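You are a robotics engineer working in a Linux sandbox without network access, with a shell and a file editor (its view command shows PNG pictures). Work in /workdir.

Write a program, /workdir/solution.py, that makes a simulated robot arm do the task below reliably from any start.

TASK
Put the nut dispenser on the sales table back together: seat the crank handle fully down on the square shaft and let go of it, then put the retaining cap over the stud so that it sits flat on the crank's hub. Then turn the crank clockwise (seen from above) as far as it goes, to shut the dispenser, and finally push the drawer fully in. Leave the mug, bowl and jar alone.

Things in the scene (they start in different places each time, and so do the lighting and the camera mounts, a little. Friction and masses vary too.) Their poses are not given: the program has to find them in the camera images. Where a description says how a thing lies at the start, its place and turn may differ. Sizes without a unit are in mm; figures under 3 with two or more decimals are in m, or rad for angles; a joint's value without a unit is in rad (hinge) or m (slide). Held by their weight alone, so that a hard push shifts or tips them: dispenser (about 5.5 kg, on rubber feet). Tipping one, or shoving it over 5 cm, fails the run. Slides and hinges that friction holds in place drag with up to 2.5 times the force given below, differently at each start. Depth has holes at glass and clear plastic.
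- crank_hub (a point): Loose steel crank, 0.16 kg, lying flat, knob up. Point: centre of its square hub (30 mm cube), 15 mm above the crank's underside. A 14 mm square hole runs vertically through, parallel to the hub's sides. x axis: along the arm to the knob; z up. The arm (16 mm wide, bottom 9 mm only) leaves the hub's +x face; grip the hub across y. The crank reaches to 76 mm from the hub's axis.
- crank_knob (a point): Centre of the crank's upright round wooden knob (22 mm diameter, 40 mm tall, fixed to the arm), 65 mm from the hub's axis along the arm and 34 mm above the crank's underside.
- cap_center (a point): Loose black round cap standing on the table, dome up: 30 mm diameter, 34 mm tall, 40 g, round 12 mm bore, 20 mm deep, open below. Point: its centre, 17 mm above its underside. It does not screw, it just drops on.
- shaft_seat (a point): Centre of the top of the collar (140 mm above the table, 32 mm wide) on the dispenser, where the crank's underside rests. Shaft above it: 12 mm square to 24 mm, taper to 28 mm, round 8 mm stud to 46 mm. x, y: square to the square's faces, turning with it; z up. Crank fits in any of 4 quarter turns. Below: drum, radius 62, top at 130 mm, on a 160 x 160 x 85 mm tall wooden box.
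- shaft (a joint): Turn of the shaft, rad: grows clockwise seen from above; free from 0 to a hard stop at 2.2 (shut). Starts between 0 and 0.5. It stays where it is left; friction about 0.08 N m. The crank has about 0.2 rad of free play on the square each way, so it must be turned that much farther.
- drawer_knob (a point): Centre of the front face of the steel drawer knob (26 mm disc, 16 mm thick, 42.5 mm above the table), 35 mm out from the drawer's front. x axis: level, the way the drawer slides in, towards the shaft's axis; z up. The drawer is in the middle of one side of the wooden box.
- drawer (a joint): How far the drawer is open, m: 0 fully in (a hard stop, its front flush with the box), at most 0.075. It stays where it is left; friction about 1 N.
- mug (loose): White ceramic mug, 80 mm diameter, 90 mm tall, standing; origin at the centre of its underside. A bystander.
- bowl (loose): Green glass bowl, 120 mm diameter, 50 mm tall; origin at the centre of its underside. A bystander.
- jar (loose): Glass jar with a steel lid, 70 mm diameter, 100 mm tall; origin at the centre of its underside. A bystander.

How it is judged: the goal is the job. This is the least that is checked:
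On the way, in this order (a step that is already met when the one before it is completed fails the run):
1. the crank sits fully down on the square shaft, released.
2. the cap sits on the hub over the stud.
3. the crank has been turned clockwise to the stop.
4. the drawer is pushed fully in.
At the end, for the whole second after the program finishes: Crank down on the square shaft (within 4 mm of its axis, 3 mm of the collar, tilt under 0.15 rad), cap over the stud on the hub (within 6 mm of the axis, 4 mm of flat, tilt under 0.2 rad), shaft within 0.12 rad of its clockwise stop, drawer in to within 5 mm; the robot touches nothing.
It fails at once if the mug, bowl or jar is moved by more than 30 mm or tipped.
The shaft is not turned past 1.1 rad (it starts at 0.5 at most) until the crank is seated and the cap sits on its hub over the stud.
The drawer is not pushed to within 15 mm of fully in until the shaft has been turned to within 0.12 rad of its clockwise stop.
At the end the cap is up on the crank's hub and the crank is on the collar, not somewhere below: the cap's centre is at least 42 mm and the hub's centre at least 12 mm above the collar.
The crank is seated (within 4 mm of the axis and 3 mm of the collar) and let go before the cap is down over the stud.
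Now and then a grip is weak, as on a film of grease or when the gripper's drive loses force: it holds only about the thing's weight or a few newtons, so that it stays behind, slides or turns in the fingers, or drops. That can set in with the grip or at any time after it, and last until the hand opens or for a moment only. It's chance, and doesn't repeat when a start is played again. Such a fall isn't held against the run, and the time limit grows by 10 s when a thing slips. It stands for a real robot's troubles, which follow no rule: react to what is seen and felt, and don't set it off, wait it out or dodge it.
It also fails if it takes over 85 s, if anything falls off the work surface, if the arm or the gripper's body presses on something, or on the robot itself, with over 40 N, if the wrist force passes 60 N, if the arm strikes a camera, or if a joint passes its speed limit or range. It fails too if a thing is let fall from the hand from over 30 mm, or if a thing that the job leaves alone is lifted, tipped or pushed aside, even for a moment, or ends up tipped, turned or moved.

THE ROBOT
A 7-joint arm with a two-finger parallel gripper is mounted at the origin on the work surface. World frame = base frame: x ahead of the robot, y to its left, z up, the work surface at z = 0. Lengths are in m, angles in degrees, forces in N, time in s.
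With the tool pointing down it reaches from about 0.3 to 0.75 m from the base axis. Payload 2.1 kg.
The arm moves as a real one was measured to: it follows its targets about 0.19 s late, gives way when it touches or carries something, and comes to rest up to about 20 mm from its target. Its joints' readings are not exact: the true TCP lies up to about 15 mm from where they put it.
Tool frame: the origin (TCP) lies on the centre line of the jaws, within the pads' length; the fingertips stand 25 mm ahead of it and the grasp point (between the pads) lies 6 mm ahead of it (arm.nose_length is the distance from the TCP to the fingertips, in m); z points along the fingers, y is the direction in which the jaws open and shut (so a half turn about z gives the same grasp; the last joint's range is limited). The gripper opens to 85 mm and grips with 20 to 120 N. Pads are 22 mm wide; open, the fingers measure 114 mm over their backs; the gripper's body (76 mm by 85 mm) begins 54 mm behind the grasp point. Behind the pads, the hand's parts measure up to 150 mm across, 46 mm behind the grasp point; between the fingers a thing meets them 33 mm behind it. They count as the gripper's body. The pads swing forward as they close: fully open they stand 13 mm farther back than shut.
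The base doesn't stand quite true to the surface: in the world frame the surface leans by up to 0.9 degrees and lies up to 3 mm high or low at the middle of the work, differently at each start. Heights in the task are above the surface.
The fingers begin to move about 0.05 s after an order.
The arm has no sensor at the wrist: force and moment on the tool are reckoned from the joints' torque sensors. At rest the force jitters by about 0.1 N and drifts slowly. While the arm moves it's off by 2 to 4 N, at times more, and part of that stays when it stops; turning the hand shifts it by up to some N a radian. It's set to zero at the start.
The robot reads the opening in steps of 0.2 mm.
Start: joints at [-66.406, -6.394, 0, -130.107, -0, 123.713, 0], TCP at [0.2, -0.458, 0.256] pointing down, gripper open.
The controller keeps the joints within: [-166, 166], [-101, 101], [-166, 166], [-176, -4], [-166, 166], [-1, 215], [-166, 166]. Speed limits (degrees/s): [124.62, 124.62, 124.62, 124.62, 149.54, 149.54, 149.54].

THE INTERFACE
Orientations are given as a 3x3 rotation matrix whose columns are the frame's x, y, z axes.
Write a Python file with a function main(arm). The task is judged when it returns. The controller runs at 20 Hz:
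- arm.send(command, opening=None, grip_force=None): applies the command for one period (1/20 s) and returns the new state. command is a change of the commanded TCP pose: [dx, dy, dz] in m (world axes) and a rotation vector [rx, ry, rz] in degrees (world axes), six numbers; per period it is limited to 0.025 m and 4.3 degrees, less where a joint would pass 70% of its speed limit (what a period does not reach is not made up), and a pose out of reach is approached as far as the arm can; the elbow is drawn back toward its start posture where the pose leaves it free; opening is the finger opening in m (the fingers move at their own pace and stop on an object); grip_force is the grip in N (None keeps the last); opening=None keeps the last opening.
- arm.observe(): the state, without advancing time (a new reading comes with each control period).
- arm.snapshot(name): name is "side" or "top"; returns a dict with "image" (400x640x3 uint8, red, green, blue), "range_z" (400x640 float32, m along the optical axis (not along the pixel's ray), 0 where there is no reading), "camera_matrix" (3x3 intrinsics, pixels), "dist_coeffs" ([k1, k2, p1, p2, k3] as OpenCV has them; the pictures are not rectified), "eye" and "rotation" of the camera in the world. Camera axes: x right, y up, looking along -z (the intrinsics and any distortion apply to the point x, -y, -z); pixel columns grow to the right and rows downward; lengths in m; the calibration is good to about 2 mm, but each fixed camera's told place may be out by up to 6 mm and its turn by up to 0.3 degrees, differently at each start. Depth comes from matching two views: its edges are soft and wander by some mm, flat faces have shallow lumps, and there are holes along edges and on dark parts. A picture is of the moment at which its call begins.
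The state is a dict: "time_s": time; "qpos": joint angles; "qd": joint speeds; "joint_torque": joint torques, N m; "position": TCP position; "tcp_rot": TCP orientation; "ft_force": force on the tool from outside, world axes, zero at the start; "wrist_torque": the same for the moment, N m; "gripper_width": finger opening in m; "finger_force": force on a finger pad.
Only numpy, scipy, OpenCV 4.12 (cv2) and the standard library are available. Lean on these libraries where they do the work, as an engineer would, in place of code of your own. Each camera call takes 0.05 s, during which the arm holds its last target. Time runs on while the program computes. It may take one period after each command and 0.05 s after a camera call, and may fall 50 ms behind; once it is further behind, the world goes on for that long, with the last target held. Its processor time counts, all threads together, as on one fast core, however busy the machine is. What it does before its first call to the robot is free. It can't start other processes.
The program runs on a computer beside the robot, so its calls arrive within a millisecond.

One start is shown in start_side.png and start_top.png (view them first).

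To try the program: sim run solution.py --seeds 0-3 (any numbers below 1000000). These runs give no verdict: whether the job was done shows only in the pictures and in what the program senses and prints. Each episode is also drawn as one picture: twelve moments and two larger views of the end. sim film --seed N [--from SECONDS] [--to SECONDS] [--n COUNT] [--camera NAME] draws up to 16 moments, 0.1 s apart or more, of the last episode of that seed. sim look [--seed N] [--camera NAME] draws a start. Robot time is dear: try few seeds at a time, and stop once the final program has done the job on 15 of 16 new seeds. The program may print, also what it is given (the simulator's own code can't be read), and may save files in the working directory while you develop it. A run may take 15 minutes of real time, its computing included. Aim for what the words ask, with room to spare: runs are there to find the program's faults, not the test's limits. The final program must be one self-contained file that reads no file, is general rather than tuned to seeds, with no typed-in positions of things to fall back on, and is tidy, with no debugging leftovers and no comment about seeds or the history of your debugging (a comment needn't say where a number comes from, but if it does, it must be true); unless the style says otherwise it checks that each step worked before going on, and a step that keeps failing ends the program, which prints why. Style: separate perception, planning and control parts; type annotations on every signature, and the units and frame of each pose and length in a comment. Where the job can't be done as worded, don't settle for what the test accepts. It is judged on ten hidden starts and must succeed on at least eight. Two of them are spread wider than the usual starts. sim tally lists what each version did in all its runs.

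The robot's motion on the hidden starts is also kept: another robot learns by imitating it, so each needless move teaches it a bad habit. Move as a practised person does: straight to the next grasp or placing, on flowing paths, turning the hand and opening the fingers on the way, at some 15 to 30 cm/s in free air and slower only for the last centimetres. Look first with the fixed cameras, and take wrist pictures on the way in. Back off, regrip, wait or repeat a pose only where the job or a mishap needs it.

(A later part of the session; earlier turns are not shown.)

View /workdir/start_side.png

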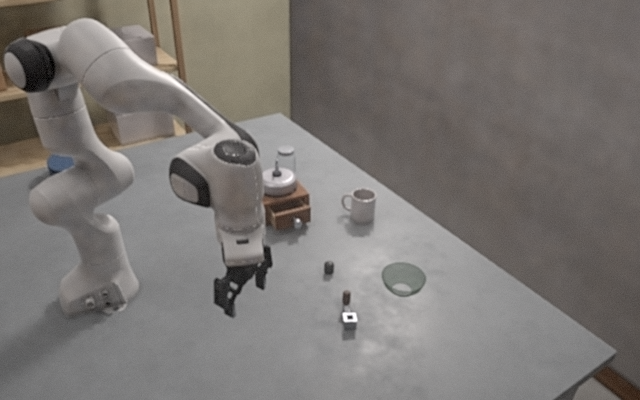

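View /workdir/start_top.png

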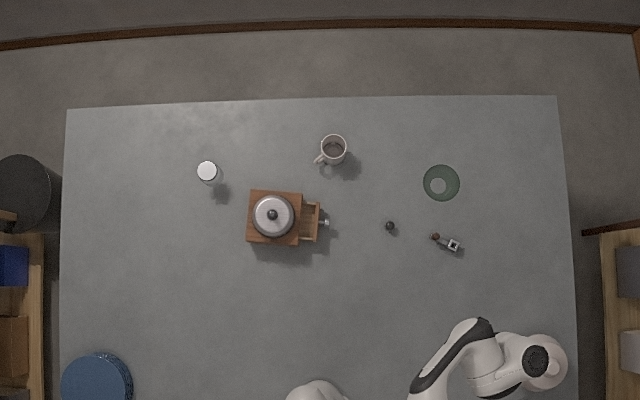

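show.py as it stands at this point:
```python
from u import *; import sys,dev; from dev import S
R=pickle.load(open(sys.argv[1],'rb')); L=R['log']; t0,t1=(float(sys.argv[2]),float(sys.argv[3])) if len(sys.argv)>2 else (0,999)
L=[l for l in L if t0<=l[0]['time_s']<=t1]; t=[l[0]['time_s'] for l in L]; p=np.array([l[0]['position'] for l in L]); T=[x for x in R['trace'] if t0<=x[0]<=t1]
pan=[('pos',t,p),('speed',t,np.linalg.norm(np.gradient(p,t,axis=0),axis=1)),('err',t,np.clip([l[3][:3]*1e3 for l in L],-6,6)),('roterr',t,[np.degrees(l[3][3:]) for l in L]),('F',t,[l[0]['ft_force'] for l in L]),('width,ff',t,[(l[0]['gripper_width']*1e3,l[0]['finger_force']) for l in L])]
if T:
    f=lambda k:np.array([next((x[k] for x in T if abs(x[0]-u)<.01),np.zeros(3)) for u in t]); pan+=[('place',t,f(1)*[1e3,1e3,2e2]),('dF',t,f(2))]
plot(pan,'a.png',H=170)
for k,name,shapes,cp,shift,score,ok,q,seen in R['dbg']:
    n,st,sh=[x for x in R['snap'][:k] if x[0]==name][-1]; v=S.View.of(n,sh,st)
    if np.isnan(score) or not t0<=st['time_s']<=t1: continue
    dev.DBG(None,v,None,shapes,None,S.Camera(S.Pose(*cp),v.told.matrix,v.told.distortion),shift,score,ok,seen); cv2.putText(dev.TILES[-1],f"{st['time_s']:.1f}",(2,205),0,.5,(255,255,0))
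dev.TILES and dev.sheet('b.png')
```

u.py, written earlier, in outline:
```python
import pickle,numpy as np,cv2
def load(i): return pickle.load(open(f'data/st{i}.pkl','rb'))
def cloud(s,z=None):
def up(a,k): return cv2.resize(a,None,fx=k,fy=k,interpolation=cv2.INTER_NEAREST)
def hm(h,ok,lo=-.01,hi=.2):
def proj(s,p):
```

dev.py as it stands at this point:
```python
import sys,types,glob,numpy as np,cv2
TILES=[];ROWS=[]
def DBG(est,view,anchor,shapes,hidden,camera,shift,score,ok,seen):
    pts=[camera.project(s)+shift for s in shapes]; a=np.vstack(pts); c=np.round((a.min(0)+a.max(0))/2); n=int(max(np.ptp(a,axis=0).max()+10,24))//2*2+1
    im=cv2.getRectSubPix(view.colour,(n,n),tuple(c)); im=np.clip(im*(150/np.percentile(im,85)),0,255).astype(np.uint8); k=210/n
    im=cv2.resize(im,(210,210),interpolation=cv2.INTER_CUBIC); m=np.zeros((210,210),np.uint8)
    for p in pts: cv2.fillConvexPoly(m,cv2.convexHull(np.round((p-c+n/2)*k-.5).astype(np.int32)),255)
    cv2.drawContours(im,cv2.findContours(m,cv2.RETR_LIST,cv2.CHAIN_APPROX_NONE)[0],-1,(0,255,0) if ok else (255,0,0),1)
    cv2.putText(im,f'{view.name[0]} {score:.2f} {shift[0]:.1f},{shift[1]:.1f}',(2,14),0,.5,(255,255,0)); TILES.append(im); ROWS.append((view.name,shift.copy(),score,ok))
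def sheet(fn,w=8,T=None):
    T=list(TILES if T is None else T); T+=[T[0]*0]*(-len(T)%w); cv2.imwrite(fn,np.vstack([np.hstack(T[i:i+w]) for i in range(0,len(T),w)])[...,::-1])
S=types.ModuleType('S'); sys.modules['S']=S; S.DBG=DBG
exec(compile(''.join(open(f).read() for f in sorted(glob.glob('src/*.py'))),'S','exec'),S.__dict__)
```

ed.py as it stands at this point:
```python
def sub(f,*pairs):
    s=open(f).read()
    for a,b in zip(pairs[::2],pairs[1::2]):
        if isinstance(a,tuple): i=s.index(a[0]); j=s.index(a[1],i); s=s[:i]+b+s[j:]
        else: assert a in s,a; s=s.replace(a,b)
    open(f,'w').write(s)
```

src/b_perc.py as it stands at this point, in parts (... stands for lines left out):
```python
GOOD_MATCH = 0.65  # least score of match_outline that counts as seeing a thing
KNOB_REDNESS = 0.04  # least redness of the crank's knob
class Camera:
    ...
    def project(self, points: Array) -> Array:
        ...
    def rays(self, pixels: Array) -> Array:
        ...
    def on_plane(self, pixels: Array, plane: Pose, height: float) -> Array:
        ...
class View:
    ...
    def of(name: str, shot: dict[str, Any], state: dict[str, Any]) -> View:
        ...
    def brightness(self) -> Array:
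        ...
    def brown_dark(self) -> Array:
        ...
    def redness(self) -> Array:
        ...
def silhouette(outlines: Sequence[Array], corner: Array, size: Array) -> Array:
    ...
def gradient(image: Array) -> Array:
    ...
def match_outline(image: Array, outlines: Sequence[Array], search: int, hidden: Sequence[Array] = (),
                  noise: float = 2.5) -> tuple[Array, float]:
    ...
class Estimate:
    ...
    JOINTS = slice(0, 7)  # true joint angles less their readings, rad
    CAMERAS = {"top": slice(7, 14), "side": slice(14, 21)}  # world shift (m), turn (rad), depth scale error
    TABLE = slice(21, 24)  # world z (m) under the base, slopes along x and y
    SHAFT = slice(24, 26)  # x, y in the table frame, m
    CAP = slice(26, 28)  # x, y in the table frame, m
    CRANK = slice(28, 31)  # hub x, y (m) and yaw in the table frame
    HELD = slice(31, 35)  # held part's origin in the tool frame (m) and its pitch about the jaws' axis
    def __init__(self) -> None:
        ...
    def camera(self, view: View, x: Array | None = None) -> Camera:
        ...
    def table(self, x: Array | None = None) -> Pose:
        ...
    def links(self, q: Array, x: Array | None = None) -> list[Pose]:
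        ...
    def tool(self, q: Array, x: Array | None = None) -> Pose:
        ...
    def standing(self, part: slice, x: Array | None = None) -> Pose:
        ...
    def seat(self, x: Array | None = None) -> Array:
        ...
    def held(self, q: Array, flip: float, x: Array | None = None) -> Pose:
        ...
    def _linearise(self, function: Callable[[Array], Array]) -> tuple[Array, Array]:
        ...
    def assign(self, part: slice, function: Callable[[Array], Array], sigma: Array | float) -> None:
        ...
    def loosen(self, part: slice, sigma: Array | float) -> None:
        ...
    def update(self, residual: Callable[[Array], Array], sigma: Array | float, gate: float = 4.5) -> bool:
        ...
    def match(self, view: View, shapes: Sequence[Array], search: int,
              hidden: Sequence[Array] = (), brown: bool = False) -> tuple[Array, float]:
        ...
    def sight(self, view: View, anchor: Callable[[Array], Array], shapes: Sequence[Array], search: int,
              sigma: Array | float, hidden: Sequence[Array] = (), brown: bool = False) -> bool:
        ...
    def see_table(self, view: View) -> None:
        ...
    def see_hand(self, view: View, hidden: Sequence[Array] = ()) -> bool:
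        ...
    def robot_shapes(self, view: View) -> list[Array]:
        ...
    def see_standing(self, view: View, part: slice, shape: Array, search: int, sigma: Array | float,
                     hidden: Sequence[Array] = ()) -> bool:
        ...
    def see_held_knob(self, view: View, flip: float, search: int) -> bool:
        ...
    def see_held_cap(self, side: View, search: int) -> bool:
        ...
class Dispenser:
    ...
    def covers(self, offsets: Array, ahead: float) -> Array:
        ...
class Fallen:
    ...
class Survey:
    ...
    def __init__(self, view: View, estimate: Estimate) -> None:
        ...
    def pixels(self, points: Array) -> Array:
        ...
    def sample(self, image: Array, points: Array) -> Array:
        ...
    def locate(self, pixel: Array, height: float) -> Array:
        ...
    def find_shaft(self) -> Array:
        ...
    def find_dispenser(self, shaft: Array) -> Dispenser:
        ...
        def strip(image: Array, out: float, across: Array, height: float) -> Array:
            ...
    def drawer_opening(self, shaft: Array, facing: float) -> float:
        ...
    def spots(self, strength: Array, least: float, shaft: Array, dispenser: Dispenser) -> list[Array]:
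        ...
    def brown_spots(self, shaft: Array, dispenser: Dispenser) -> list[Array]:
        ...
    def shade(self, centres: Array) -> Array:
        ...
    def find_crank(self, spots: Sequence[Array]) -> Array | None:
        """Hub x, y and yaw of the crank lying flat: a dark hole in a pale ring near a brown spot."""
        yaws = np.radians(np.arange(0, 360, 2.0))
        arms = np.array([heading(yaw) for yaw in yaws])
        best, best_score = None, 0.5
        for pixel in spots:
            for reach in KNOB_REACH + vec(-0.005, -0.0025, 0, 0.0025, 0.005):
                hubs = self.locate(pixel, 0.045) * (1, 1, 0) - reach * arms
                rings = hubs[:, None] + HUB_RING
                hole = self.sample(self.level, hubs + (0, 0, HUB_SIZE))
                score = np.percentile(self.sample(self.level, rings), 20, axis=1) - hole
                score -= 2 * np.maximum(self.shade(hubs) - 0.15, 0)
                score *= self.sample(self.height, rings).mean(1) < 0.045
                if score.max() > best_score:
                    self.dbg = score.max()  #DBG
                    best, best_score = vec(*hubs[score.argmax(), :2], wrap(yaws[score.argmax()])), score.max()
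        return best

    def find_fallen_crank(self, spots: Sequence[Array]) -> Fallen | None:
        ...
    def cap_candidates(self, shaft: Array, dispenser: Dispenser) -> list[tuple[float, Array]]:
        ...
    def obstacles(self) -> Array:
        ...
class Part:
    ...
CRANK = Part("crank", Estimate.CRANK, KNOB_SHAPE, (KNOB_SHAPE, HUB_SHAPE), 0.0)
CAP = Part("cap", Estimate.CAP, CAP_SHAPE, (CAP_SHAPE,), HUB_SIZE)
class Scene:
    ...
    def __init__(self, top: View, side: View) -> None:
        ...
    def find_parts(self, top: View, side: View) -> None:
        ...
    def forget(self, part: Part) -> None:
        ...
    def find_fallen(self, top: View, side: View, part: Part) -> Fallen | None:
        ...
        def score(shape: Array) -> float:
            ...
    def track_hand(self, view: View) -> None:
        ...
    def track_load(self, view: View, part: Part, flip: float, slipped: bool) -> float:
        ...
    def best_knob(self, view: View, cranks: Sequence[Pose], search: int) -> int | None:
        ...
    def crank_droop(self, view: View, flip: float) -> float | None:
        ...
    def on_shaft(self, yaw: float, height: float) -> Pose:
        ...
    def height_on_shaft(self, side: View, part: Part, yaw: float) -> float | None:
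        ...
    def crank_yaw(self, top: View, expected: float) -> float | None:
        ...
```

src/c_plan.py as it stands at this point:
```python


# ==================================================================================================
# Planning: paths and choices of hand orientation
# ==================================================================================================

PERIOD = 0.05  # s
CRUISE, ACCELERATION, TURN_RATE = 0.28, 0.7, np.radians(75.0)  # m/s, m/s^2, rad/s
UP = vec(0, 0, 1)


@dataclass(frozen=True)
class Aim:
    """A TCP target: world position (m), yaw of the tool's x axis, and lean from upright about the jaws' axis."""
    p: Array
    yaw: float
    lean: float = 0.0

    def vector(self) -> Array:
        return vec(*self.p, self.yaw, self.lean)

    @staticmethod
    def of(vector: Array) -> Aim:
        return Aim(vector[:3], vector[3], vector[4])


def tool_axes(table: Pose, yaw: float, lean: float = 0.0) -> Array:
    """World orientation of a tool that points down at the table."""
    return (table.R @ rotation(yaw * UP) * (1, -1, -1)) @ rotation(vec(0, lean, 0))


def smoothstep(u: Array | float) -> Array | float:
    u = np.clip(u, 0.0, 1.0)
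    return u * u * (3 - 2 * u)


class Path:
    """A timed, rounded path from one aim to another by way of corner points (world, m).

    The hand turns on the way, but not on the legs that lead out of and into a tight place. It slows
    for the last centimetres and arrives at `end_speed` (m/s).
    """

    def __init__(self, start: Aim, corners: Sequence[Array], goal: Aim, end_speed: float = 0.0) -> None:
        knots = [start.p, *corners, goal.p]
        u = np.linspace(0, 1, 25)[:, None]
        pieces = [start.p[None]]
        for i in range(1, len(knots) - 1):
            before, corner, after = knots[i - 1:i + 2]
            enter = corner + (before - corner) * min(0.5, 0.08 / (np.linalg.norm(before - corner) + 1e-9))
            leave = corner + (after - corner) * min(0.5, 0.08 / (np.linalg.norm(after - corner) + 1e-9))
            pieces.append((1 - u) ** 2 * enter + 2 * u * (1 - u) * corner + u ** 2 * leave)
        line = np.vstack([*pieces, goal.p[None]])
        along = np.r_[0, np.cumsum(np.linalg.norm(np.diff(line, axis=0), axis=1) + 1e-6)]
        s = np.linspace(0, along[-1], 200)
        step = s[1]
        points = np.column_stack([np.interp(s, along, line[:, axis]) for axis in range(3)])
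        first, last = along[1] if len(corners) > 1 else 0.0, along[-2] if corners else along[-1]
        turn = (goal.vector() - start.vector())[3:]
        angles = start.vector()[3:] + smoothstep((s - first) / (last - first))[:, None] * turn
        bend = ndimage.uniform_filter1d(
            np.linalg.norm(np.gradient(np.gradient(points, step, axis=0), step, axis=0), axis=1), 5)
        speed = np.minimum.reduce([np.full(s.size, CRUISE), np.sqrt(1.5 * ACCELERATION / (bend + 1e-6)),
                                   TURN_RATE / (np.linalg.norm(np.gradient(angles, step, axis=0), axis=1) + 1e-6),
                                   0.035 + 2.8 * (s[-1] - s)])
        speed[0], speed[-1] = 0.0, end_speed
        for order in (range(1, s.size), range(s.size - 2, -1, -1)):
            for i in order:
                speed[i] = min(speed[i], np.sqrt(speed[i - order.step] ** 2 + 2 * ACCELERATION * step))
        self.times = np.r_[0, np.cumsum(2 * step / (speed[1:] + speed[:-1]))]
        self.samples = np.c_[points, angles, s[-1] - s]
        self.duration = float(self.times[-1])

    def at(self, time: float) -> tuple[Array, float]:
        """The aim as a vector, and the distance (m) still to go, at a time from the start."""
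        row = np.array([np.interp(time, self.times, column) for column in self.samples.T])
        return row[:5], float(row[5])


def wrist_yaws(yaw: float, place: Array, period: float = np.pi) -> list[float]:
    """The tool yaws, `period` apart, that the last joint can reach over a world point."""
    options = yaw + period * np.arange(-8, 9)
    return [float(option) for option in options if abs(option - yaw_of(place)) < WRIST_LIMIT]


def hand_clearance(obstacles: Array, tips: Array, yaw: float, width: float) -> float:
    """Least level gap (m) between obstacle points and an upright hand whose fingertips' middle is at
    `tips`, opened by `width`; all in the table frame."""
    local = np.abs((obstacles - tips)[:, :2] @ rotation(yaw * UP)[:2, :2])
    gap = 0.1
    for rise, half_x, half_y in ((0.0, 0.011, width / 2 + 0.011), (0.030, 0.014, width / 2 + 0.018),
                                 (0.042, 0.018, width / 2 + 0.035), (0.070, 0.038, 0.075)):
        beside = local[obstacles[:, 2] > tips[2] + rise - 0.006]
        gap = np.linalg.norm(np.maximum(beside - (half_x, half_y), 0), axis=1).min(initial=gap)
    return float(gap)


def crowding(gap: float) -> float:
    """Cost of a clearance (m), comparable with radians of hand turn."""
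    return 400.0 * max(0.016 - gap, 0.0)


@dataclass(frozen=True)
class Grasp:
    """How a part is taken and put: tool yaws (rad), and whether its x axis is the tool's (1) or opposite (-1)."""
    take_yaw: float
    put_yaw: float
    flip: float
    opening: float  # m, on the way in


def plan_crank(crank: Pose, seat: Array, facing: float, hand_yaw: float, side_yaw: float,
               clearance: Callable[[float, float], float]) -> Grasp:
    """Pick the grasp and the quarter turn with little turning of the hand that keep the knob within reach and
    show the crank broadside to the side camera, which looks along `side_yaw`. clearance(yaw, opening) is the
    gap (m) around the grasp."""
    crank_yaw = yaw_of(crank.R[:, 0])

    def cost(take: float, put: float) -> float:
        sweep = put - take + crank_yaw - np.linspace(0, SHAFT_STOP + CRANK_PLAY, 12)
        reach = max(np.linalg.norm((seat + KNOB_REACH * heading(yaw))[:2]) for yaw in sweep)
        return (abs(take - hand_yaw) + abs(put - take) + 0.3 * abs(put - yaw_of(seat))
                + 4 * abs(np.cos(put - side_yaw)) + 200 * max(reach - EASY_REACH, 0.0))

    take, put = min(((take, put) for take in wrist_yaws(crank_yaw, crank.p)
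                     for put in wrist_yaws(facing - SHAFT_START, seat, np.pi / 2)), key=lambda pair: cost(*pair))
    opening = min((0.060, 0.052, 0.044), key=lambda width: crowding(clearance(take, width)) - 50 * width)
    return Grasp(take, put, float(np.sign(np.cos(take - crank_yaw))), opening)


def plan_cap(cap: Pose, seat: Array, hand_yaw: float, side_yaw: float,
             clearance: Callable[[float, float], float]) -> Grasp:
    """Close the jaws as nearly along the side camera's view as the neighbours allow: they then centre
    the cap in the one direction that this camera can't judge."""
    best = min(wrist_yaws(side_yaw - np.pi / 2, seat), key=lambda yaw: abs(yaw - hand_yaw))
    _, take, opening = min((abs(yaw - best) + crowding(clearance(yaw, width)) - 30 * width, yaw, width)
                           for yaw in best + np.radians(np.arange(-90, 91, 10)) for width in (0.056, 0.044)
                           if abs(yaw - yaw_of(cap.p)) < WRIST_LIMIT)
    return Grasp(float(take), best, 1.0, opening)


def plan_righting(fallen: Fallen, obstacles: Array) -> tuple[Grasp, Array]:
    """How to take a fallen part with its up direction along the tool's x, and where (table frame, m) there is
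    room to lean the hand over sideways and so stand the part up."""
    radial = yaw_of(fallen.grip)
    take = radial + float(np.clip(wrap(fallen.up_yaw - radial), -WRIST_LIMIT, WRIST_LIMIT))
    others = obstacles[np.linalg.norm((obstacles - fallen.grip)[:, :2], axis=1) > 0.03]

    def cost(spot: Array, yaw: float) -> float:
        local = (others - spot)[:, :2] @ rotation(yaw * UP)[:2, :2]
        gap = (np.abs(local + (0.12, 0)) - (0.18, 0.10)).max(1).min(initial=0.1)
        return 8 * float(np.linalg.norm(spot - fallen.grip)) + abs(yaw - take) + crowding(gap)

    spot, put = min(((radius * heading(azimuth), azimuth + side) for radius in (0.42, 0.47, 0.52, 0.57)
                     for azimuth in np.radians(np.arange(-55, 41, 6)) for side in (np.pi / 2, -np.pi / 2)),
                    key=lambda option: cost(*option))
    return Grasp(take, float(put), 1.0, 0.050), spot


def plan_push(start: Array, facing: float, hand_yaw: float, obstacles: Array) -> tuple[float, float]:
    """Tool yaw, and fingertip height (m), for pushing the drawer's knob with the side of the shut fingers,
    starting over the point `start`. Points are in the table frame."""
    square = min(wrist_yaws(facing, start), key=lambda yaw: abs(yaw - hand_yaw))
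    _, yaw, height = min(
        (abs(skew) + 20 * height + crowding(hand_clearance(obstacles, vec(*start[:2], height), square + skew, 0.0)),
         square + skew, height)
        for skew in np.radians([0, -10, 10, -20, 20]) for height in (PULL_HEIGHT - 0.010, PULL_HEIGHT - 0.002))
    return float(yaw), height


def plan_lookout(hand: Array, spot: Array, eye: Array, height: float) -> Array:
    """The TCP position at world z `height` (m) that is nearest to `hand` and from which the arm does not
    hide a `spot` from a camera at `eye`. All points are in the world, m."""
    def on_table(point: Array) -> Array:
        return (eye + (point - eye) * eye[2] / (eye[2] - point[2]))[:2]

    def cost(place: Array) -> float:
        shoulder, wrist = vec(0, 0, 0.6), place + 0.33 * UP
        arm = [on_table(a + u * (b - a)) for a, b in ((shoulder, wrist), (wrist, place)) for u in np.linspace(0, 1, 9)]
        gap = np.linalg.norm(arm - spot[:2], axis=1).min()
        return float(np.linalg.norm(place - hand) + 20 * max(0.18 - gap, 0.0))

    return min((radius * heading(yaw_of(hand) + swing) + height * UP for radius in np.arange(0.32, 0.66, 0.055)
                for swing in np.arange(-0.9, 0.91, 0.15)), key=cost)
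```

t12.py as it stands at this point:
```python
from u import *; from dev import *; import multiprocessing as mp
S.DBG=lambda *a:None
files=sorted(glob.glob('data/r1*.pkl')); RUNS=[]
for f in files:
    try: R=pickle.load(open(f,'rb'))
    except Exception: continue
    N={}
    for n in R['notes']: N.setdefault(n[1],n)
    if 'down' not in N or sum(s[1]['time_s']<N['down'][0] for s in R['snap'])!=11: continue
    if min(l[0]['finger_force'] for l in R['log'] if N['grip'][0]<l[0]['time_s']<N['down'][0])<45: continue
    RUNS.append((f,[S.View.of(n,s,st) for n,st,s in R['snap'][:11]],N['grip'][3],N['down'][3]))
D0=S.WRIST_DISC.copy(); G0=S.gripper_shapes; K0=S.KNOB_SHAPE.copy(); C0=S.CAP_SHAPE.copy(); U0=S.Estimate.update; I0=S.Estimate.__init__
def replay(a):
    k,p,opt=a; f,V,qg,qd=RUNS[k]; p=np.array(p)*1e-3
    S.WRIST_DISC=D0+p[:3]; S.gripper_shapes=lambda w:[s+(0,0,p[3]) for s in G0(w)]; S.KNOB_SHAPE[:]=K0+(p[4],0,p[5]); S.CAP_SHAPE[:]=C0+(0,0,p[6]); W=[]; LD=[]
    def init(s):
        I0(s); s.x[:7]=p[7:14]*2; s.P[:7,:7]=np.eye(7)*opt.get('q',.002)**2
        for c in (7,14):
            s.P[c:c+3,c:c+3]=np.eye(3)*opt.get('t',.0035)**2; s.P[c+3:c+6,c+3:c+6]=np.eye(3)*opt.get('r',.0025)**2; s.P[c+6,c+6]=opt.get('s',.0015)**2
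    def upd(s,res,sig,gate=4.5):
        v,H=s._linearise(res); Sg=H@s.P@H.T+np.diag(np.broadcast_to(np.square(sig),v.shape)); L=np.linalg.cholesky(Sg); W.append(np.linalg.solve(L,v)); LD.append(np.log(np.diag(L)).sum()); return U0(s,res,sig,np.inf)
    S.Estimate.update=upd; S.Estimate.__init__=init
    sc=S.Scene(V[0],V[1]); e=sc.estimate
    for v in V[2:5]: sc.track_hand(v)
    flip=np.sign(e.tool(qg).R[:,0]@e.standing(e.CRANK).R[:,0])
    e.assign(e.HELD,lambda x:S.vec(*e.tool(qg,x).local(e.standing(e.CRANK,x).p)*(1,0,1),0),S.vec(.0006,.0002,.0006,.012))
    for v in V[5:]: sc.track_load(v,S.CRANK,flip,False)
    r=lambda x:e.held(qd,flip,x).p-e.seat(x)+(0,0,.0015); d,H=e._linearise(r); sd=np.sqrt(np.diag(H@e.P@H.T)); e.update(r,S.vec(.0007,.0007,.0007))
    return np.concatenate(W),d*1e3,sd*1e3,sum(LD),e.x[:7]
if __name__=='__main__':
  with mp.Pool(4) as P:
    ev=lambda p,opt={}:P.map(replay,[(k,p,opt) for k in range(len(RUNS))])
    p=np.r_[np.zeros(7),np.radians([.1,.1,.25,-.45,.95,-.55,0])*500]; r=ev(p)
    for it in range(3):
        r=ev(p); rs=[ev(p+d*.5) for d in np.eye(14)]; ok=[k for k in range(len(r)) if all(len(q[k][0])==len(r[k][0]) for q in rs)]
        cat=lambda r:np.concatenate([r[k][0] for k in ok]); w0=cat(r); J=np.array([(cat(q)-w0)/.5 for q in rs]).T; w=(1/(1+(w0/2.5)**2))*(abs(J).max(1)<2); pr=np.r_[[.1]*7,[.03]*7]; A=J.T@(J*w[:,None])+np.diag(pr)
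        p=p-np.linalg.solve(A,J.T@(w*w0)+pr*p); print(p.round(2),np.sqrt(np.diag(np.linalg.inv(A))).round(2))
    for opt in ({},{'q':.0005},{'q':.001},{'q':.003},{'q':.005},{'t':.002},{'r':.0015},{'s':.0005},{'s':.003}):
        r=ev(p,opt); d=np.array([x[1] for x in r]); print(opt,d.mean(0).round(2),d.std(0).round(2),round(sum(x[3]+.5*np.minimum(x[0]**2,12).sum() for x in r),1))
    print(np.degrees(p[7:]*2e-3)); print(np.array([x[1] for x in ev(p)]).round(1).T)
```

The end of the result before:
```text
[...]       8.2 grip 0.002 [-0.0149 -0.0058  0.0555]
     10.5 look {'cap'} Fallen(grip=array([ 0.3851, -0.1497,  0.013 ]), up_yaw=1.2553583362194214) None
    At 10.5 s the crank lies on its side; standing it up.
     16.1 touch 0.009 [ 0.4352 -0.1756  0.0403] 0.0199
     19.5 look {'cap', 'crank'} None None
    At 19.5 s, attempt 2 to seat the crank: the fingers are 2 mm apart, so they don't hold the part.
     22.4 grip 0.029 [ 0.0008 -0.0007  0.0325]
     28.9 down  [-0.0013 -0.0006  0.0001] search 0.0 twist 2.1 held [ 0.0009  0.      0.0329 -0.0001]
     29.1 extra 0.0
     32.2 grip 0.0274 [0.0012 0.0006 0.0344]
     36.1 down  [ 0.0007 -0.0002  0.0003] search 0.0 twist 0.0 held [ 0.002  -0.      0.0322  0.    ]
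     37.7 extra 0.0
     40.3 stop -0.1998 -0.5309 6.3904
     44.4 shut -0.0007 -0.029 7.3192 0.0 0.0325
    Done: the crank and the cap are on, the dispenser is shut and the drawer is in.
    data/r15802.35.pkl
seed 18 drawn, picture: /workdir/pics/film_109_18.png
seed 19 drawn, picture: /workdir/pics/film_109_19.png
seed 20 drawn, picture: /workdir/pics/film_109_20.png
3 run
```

```bash
cd /workdir; python3 show.py data/r15802.35.pkl 4.5 9; cat > t19.py <<'E'
from u import *; from dev import *
R=pickle.load(open('data/r15802.35.pkl','rb')); ims=[]
for n,st,s in R['snap']:
    t=st['time_s']
    if 5<t<5.5 or 10<t<10.8:
        u=proj(s,[.39,-.15,.02])[0]; ims.append(cv2.resize(cv2.getRectSubPix(s['image'],(70,70),tuple(u)),None,fx=6,fy=6,interpolation=cv2.INTER_CUBIC))
sheet('c.png',4,ims); cv2.imwrite('c.png',np.vstack([cv2.imread('c.png')[:420],cv2.imread('b.png')]))
E
python3 t19.py
```

View /workdir/c.png

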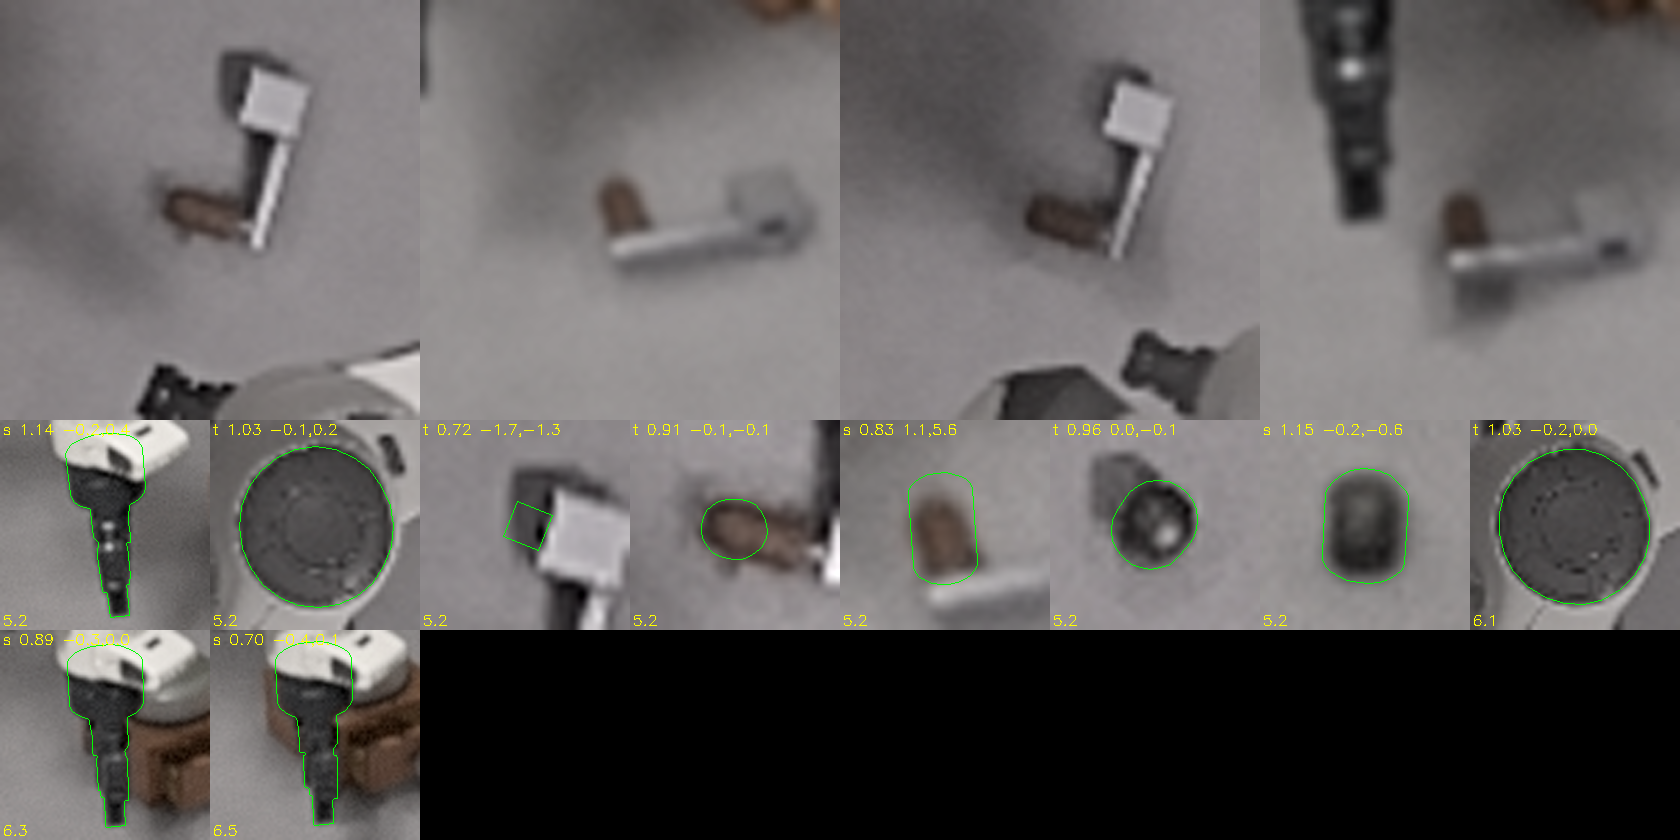

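```bash
cd /workdir; cat > t20.py <<'E'
from u import *; import sys
pan=[]
for f in sys.argv[1:]:
    R=pickle.load(open(f'data/r{f}.pkl','rb')); td=[n[0] for n in R['notes'] if n[1]=='down']; L={round(l[0]['time_s'],2):l for l in R['log']}
    T=[x for x in R['trace'] if td[0]-6<x[0]<=td[0]]+[x for x in R['trace'] if td[0]<x[0]<=td[1]]; t=np.arange(len(T))*.05; y0=L[round(T[0][0],2)][1][3]
    pan+=[(f+' x y h/5 twist*10',t,[(*(x[1]*[1e3,1e3,2e2]),np.clip((L[round(x[0],2)][1][3]-y0)*10,-4,4)) for x in T]),('dF',t,[x[2] for x in T])]
plot(pan,'a.png',H=170)
E
python3 t20.py 15112.09 15807.30 15800.44 15802.35
```

View /workdir/a.png

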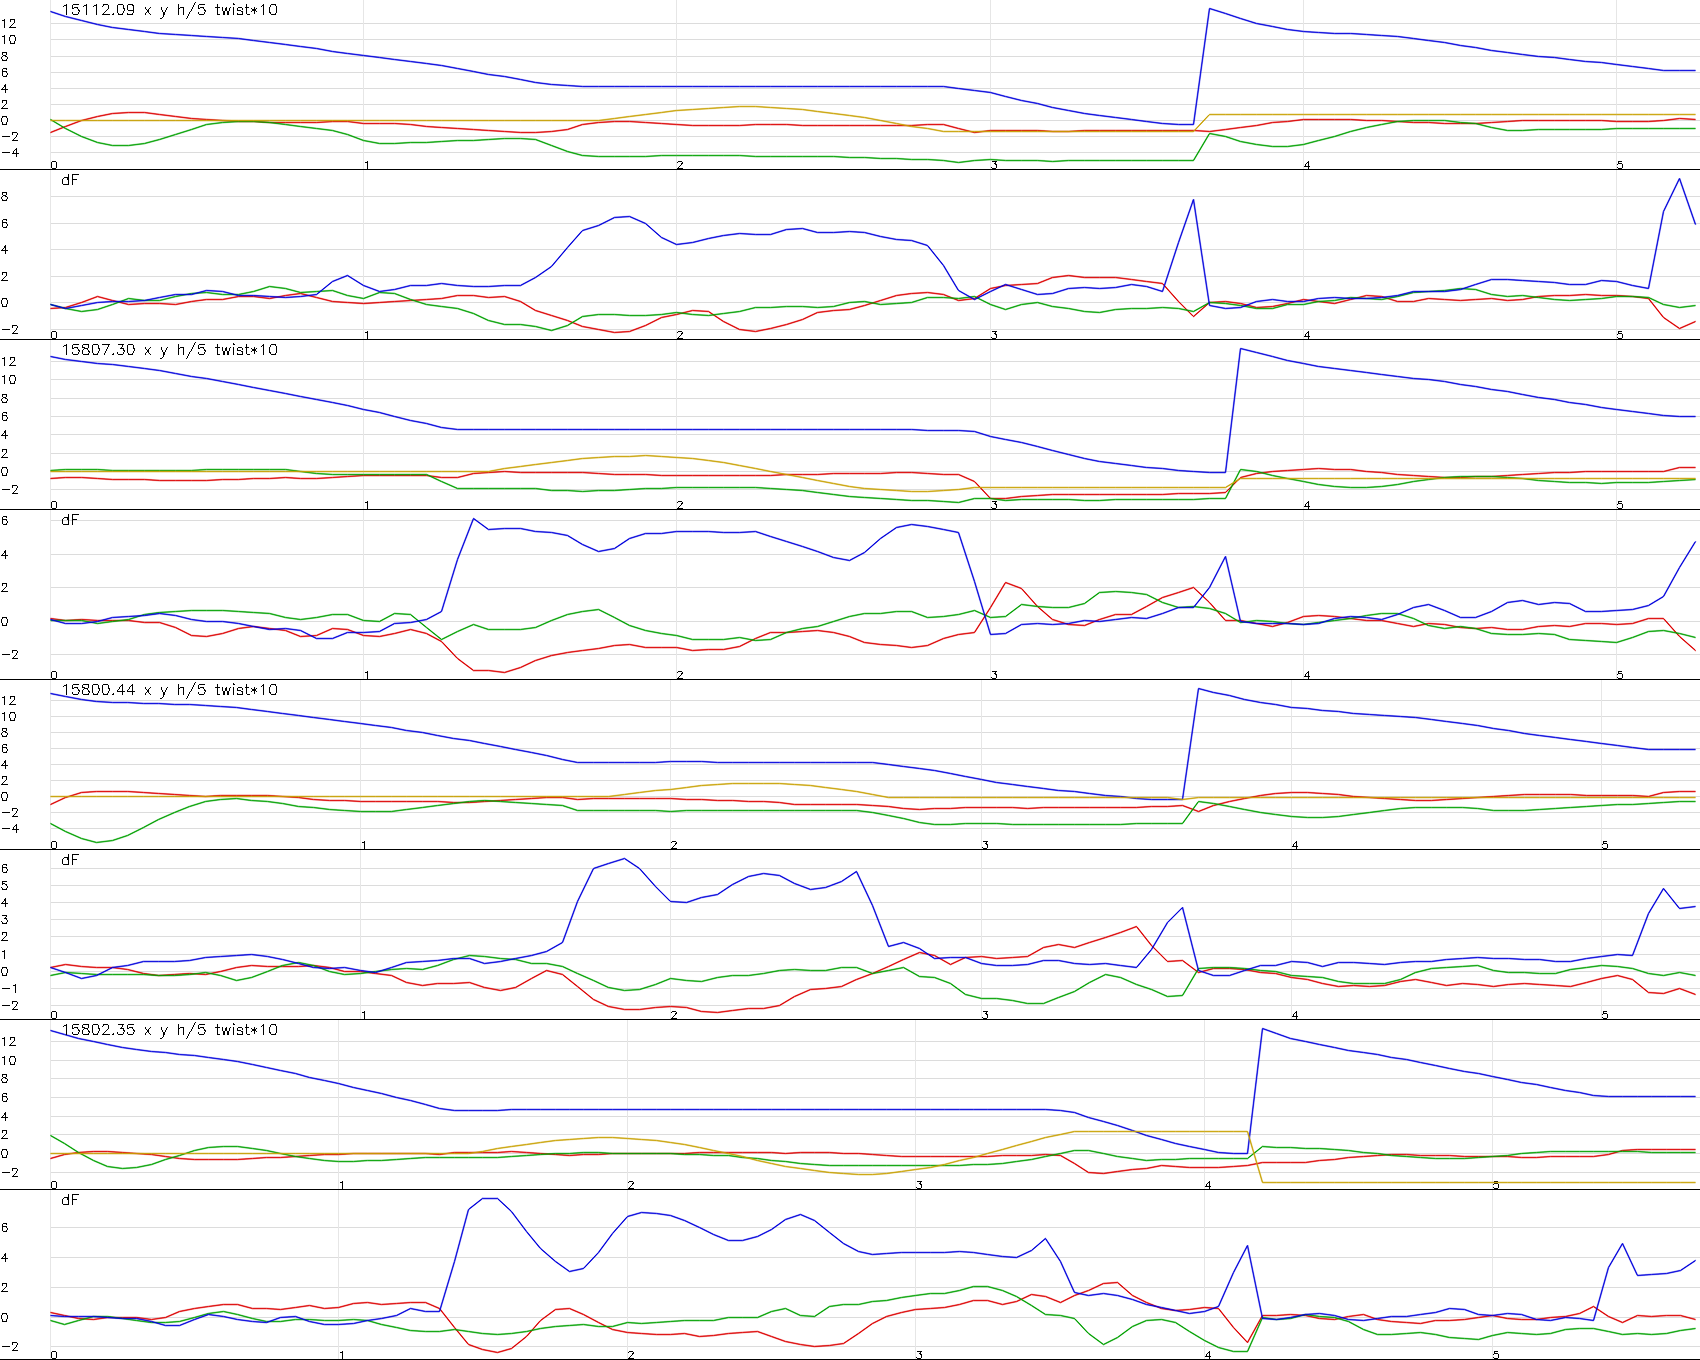

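```bash
cd /workdir; python3 - <<'E'
from ed import sub
sub('src/b_perc.py',"np.percentile(self.sample(self.level, rings), 20, axis=1) - hole","self.sample(self.level, rings).min(1) - hole","best, best_score = None, 0.5","best, best_score = None, 0.45")
sub('src/c_plan.py',"        gap = np.linalg.norm(np.maximum(beside - (half_x, half_y), 0), axis=1).min(initial=gap)\n","        outside = beside - (half_x, half_y)\n        gap = (np.linalg.norm(np.maximum(outside, 0), axis=1) + np.minimum(outside.max(1), 0)).min(initial=gap)\n",
"Least level gap (m) between","Least level gap (m, negative for an overlap) between")
sub('t12.py',"    if 'down' not in N or sum(s[1]['time_s']<N['down'][0] for s in R['snap'])!=11: continue\n","    if 'down' not in N: continue\n    N['grip']=[n for n in R['notes'] if n[1]=='grip' and n[0]<N['down'][0]][-1]; k=sum(s[1]['time_s']<N['down'][0] for s in R['snap']); R['snap']=R['snap'][:k]\n    if k<11: continue\n",
"R['snap'][:11]]","R['snap'][:2]+R['snap'][-11:]]",
"    for v in V[2:5]: sc.track_hand(v)","    if V[2].q[1]!=V[0].q[1]: sc.find_parts(V[2],V[3])\n    V=V[2:]\n    for v in V[2:5]: sc.track_hand(v)",
"opt.get('q',.002)","opt.get('q',.003)","opt.get('s',.0015)","opt.get('s',.0025)","np.radians([.1,.1,.25,-.45,.95,-.55,0])*500]; r=ev(p)","S.JOINT_OFFSETS*500]; r=ev(p); d=np.array([x[1] for x in r]); print(d.round(1).T,d.mean(0))","S.vec(.0007,.0007,.0007))","S.vec(.0005,.0005,.0006))",
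"{'q':.0005},{'q':.001},{'q':.003},{'q':.005},{'t':.002},{'r':.0015},{'s':.0005},{'s':.003}","{'q':.001},{'q':.002},{'q':.004},{'t':.0025},{'s':.004}")
E
OMP_NUM_THREADS=1 python3 t12.py; python3 t14.py | tail -6
```

```text
[[ 0.3 -1.7 -1.7 -0.2 -0.3 -2.4 -0.3 -0.6 -1.8 -0.1 -1.1 -1.  -0.3 -0.8 -2.2 -1.  -1.2 -1.  -1.1 -2.4]
 [ 1.1 -0.2 -0.6 -0.4  0.9 -2.2 -0.4 -0.5 -0.5  0.1 -1.2 -0.8 -0.5 -1.9 -1.9 -4.  -1.2 -3.4 -0.5 -3. ]
 [ 1.4 -0.3  0.5 -0.3  0.9  0.3  0.1  0.9 -0.3  0.1 -0.6  0.5 -1.1 -0.5 -0.  -0.8  0.7 -0.2  1.5  0.8]] [-1.0419 -1.0605  0.1841]
[ 0.22 -0.54  0.49 -0.35  0.03 -1.14  0.03 -0.33  0.45  3.52 -3.44  9.27 -6.71 -2.2 ] [0.53 0.91 0.48 0.79 0.18 0.6  0.61 0.84 0.63 0.83 0.73 1.   1.06 1.43]
[ 0.66 -0.54  0.37 -0.94  0.05 -1.33  0.13 -0.07  0.26  3.21 -4.11  9.67 -5.64 -3.72] [0.51 0.92 0.48 0.79 0.17 0.58 0.61 0.85 0.61 0.85 0.71 1.01 1.   1.41]
[ 0.62 -1.13  0.58 -0.35  0.02 -1.52 -0.09 -0.08  0.26  3.35 -3.65  9.32 -6.18 -3.09] [0.5  0.93 0.47 0.78 0.17 0.59 0.6  0.83 0.6  0.85 0.72 1.   1.   1.3 ]
{} [-0.93 -0.44  0.31] [0.75 1.26 0.7 ] -1239.5
{'q': 0.001} [-0.86 -0.28  0.34] [0.73 1.15 0.67] -1263.3
{'q': 0.002} [-0.91 -0.37  0.32] [0.75 1.22 0.68] -1252.5
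{'q': 0.004} [-0.94 -0.49  0.31] [0.77 1.29 0.72] -1226.7
{'t': 0.0025} [-0.94 -0.43  0.34] [0.72 1.23 0.68] -1246.1
{'s': 0.004} [-0.93 -0.46  0.32] [0.76 1.26 0.71] -1233.7
[-0.0091  0.0301  0.3835 -0.4177  1.0676 -0.7078 -0.3546]
[[ 0.4 -1.6 -1.7 -0.1 -0.1 -2.1 -0.4 -0.5 -1.5  0.1 -1.2 -0.5 -0.2 -0.8 -2.1 -1.  -1.  -0.9 -1.1 -2.3]
 [ 1.7  0.4 -0.1  0.2  1.5 -1.5  0.1 -0.1  0.1  0.7 -0.5 -0.2  0.1 -1.3 -1.3 -3.4 -0.6 -2.7  0.1 -2.2]
 [ 1.6 -0.2  0.6 -0.2  1.1  0.4  0.2  1.  -0.2  0.3 -0.5  0.5 -0.9 -0.4  0.1 -0.7  0.9 -0.1  1.6  1. ]]
[2.2254 2.3429 2.3866 2.4555 2.4737 2.4762 2.4864 2.4891]
[1.8433 1.848  1.8624 1.8869 1.9075 1.9808 2.035  2.0985]
[0.4618 0.5478 0.6693 0.717  0.7427 0.7819 0.7963 0.819 ]
[0.6924 0.8486 0.9084 0.9391 0.9416 1.1508 1.1663 1.1697]
{'cap'} Fallen(grip=array([ 0.4888, -0.1855,  0.013 ]), up_yaw=-1.3635616137229274)
{'cap'} Fallen(grip=array([ 0.5623, -0.3393,  0.013 ]), up_yaw=-1.3779017889443566)
```

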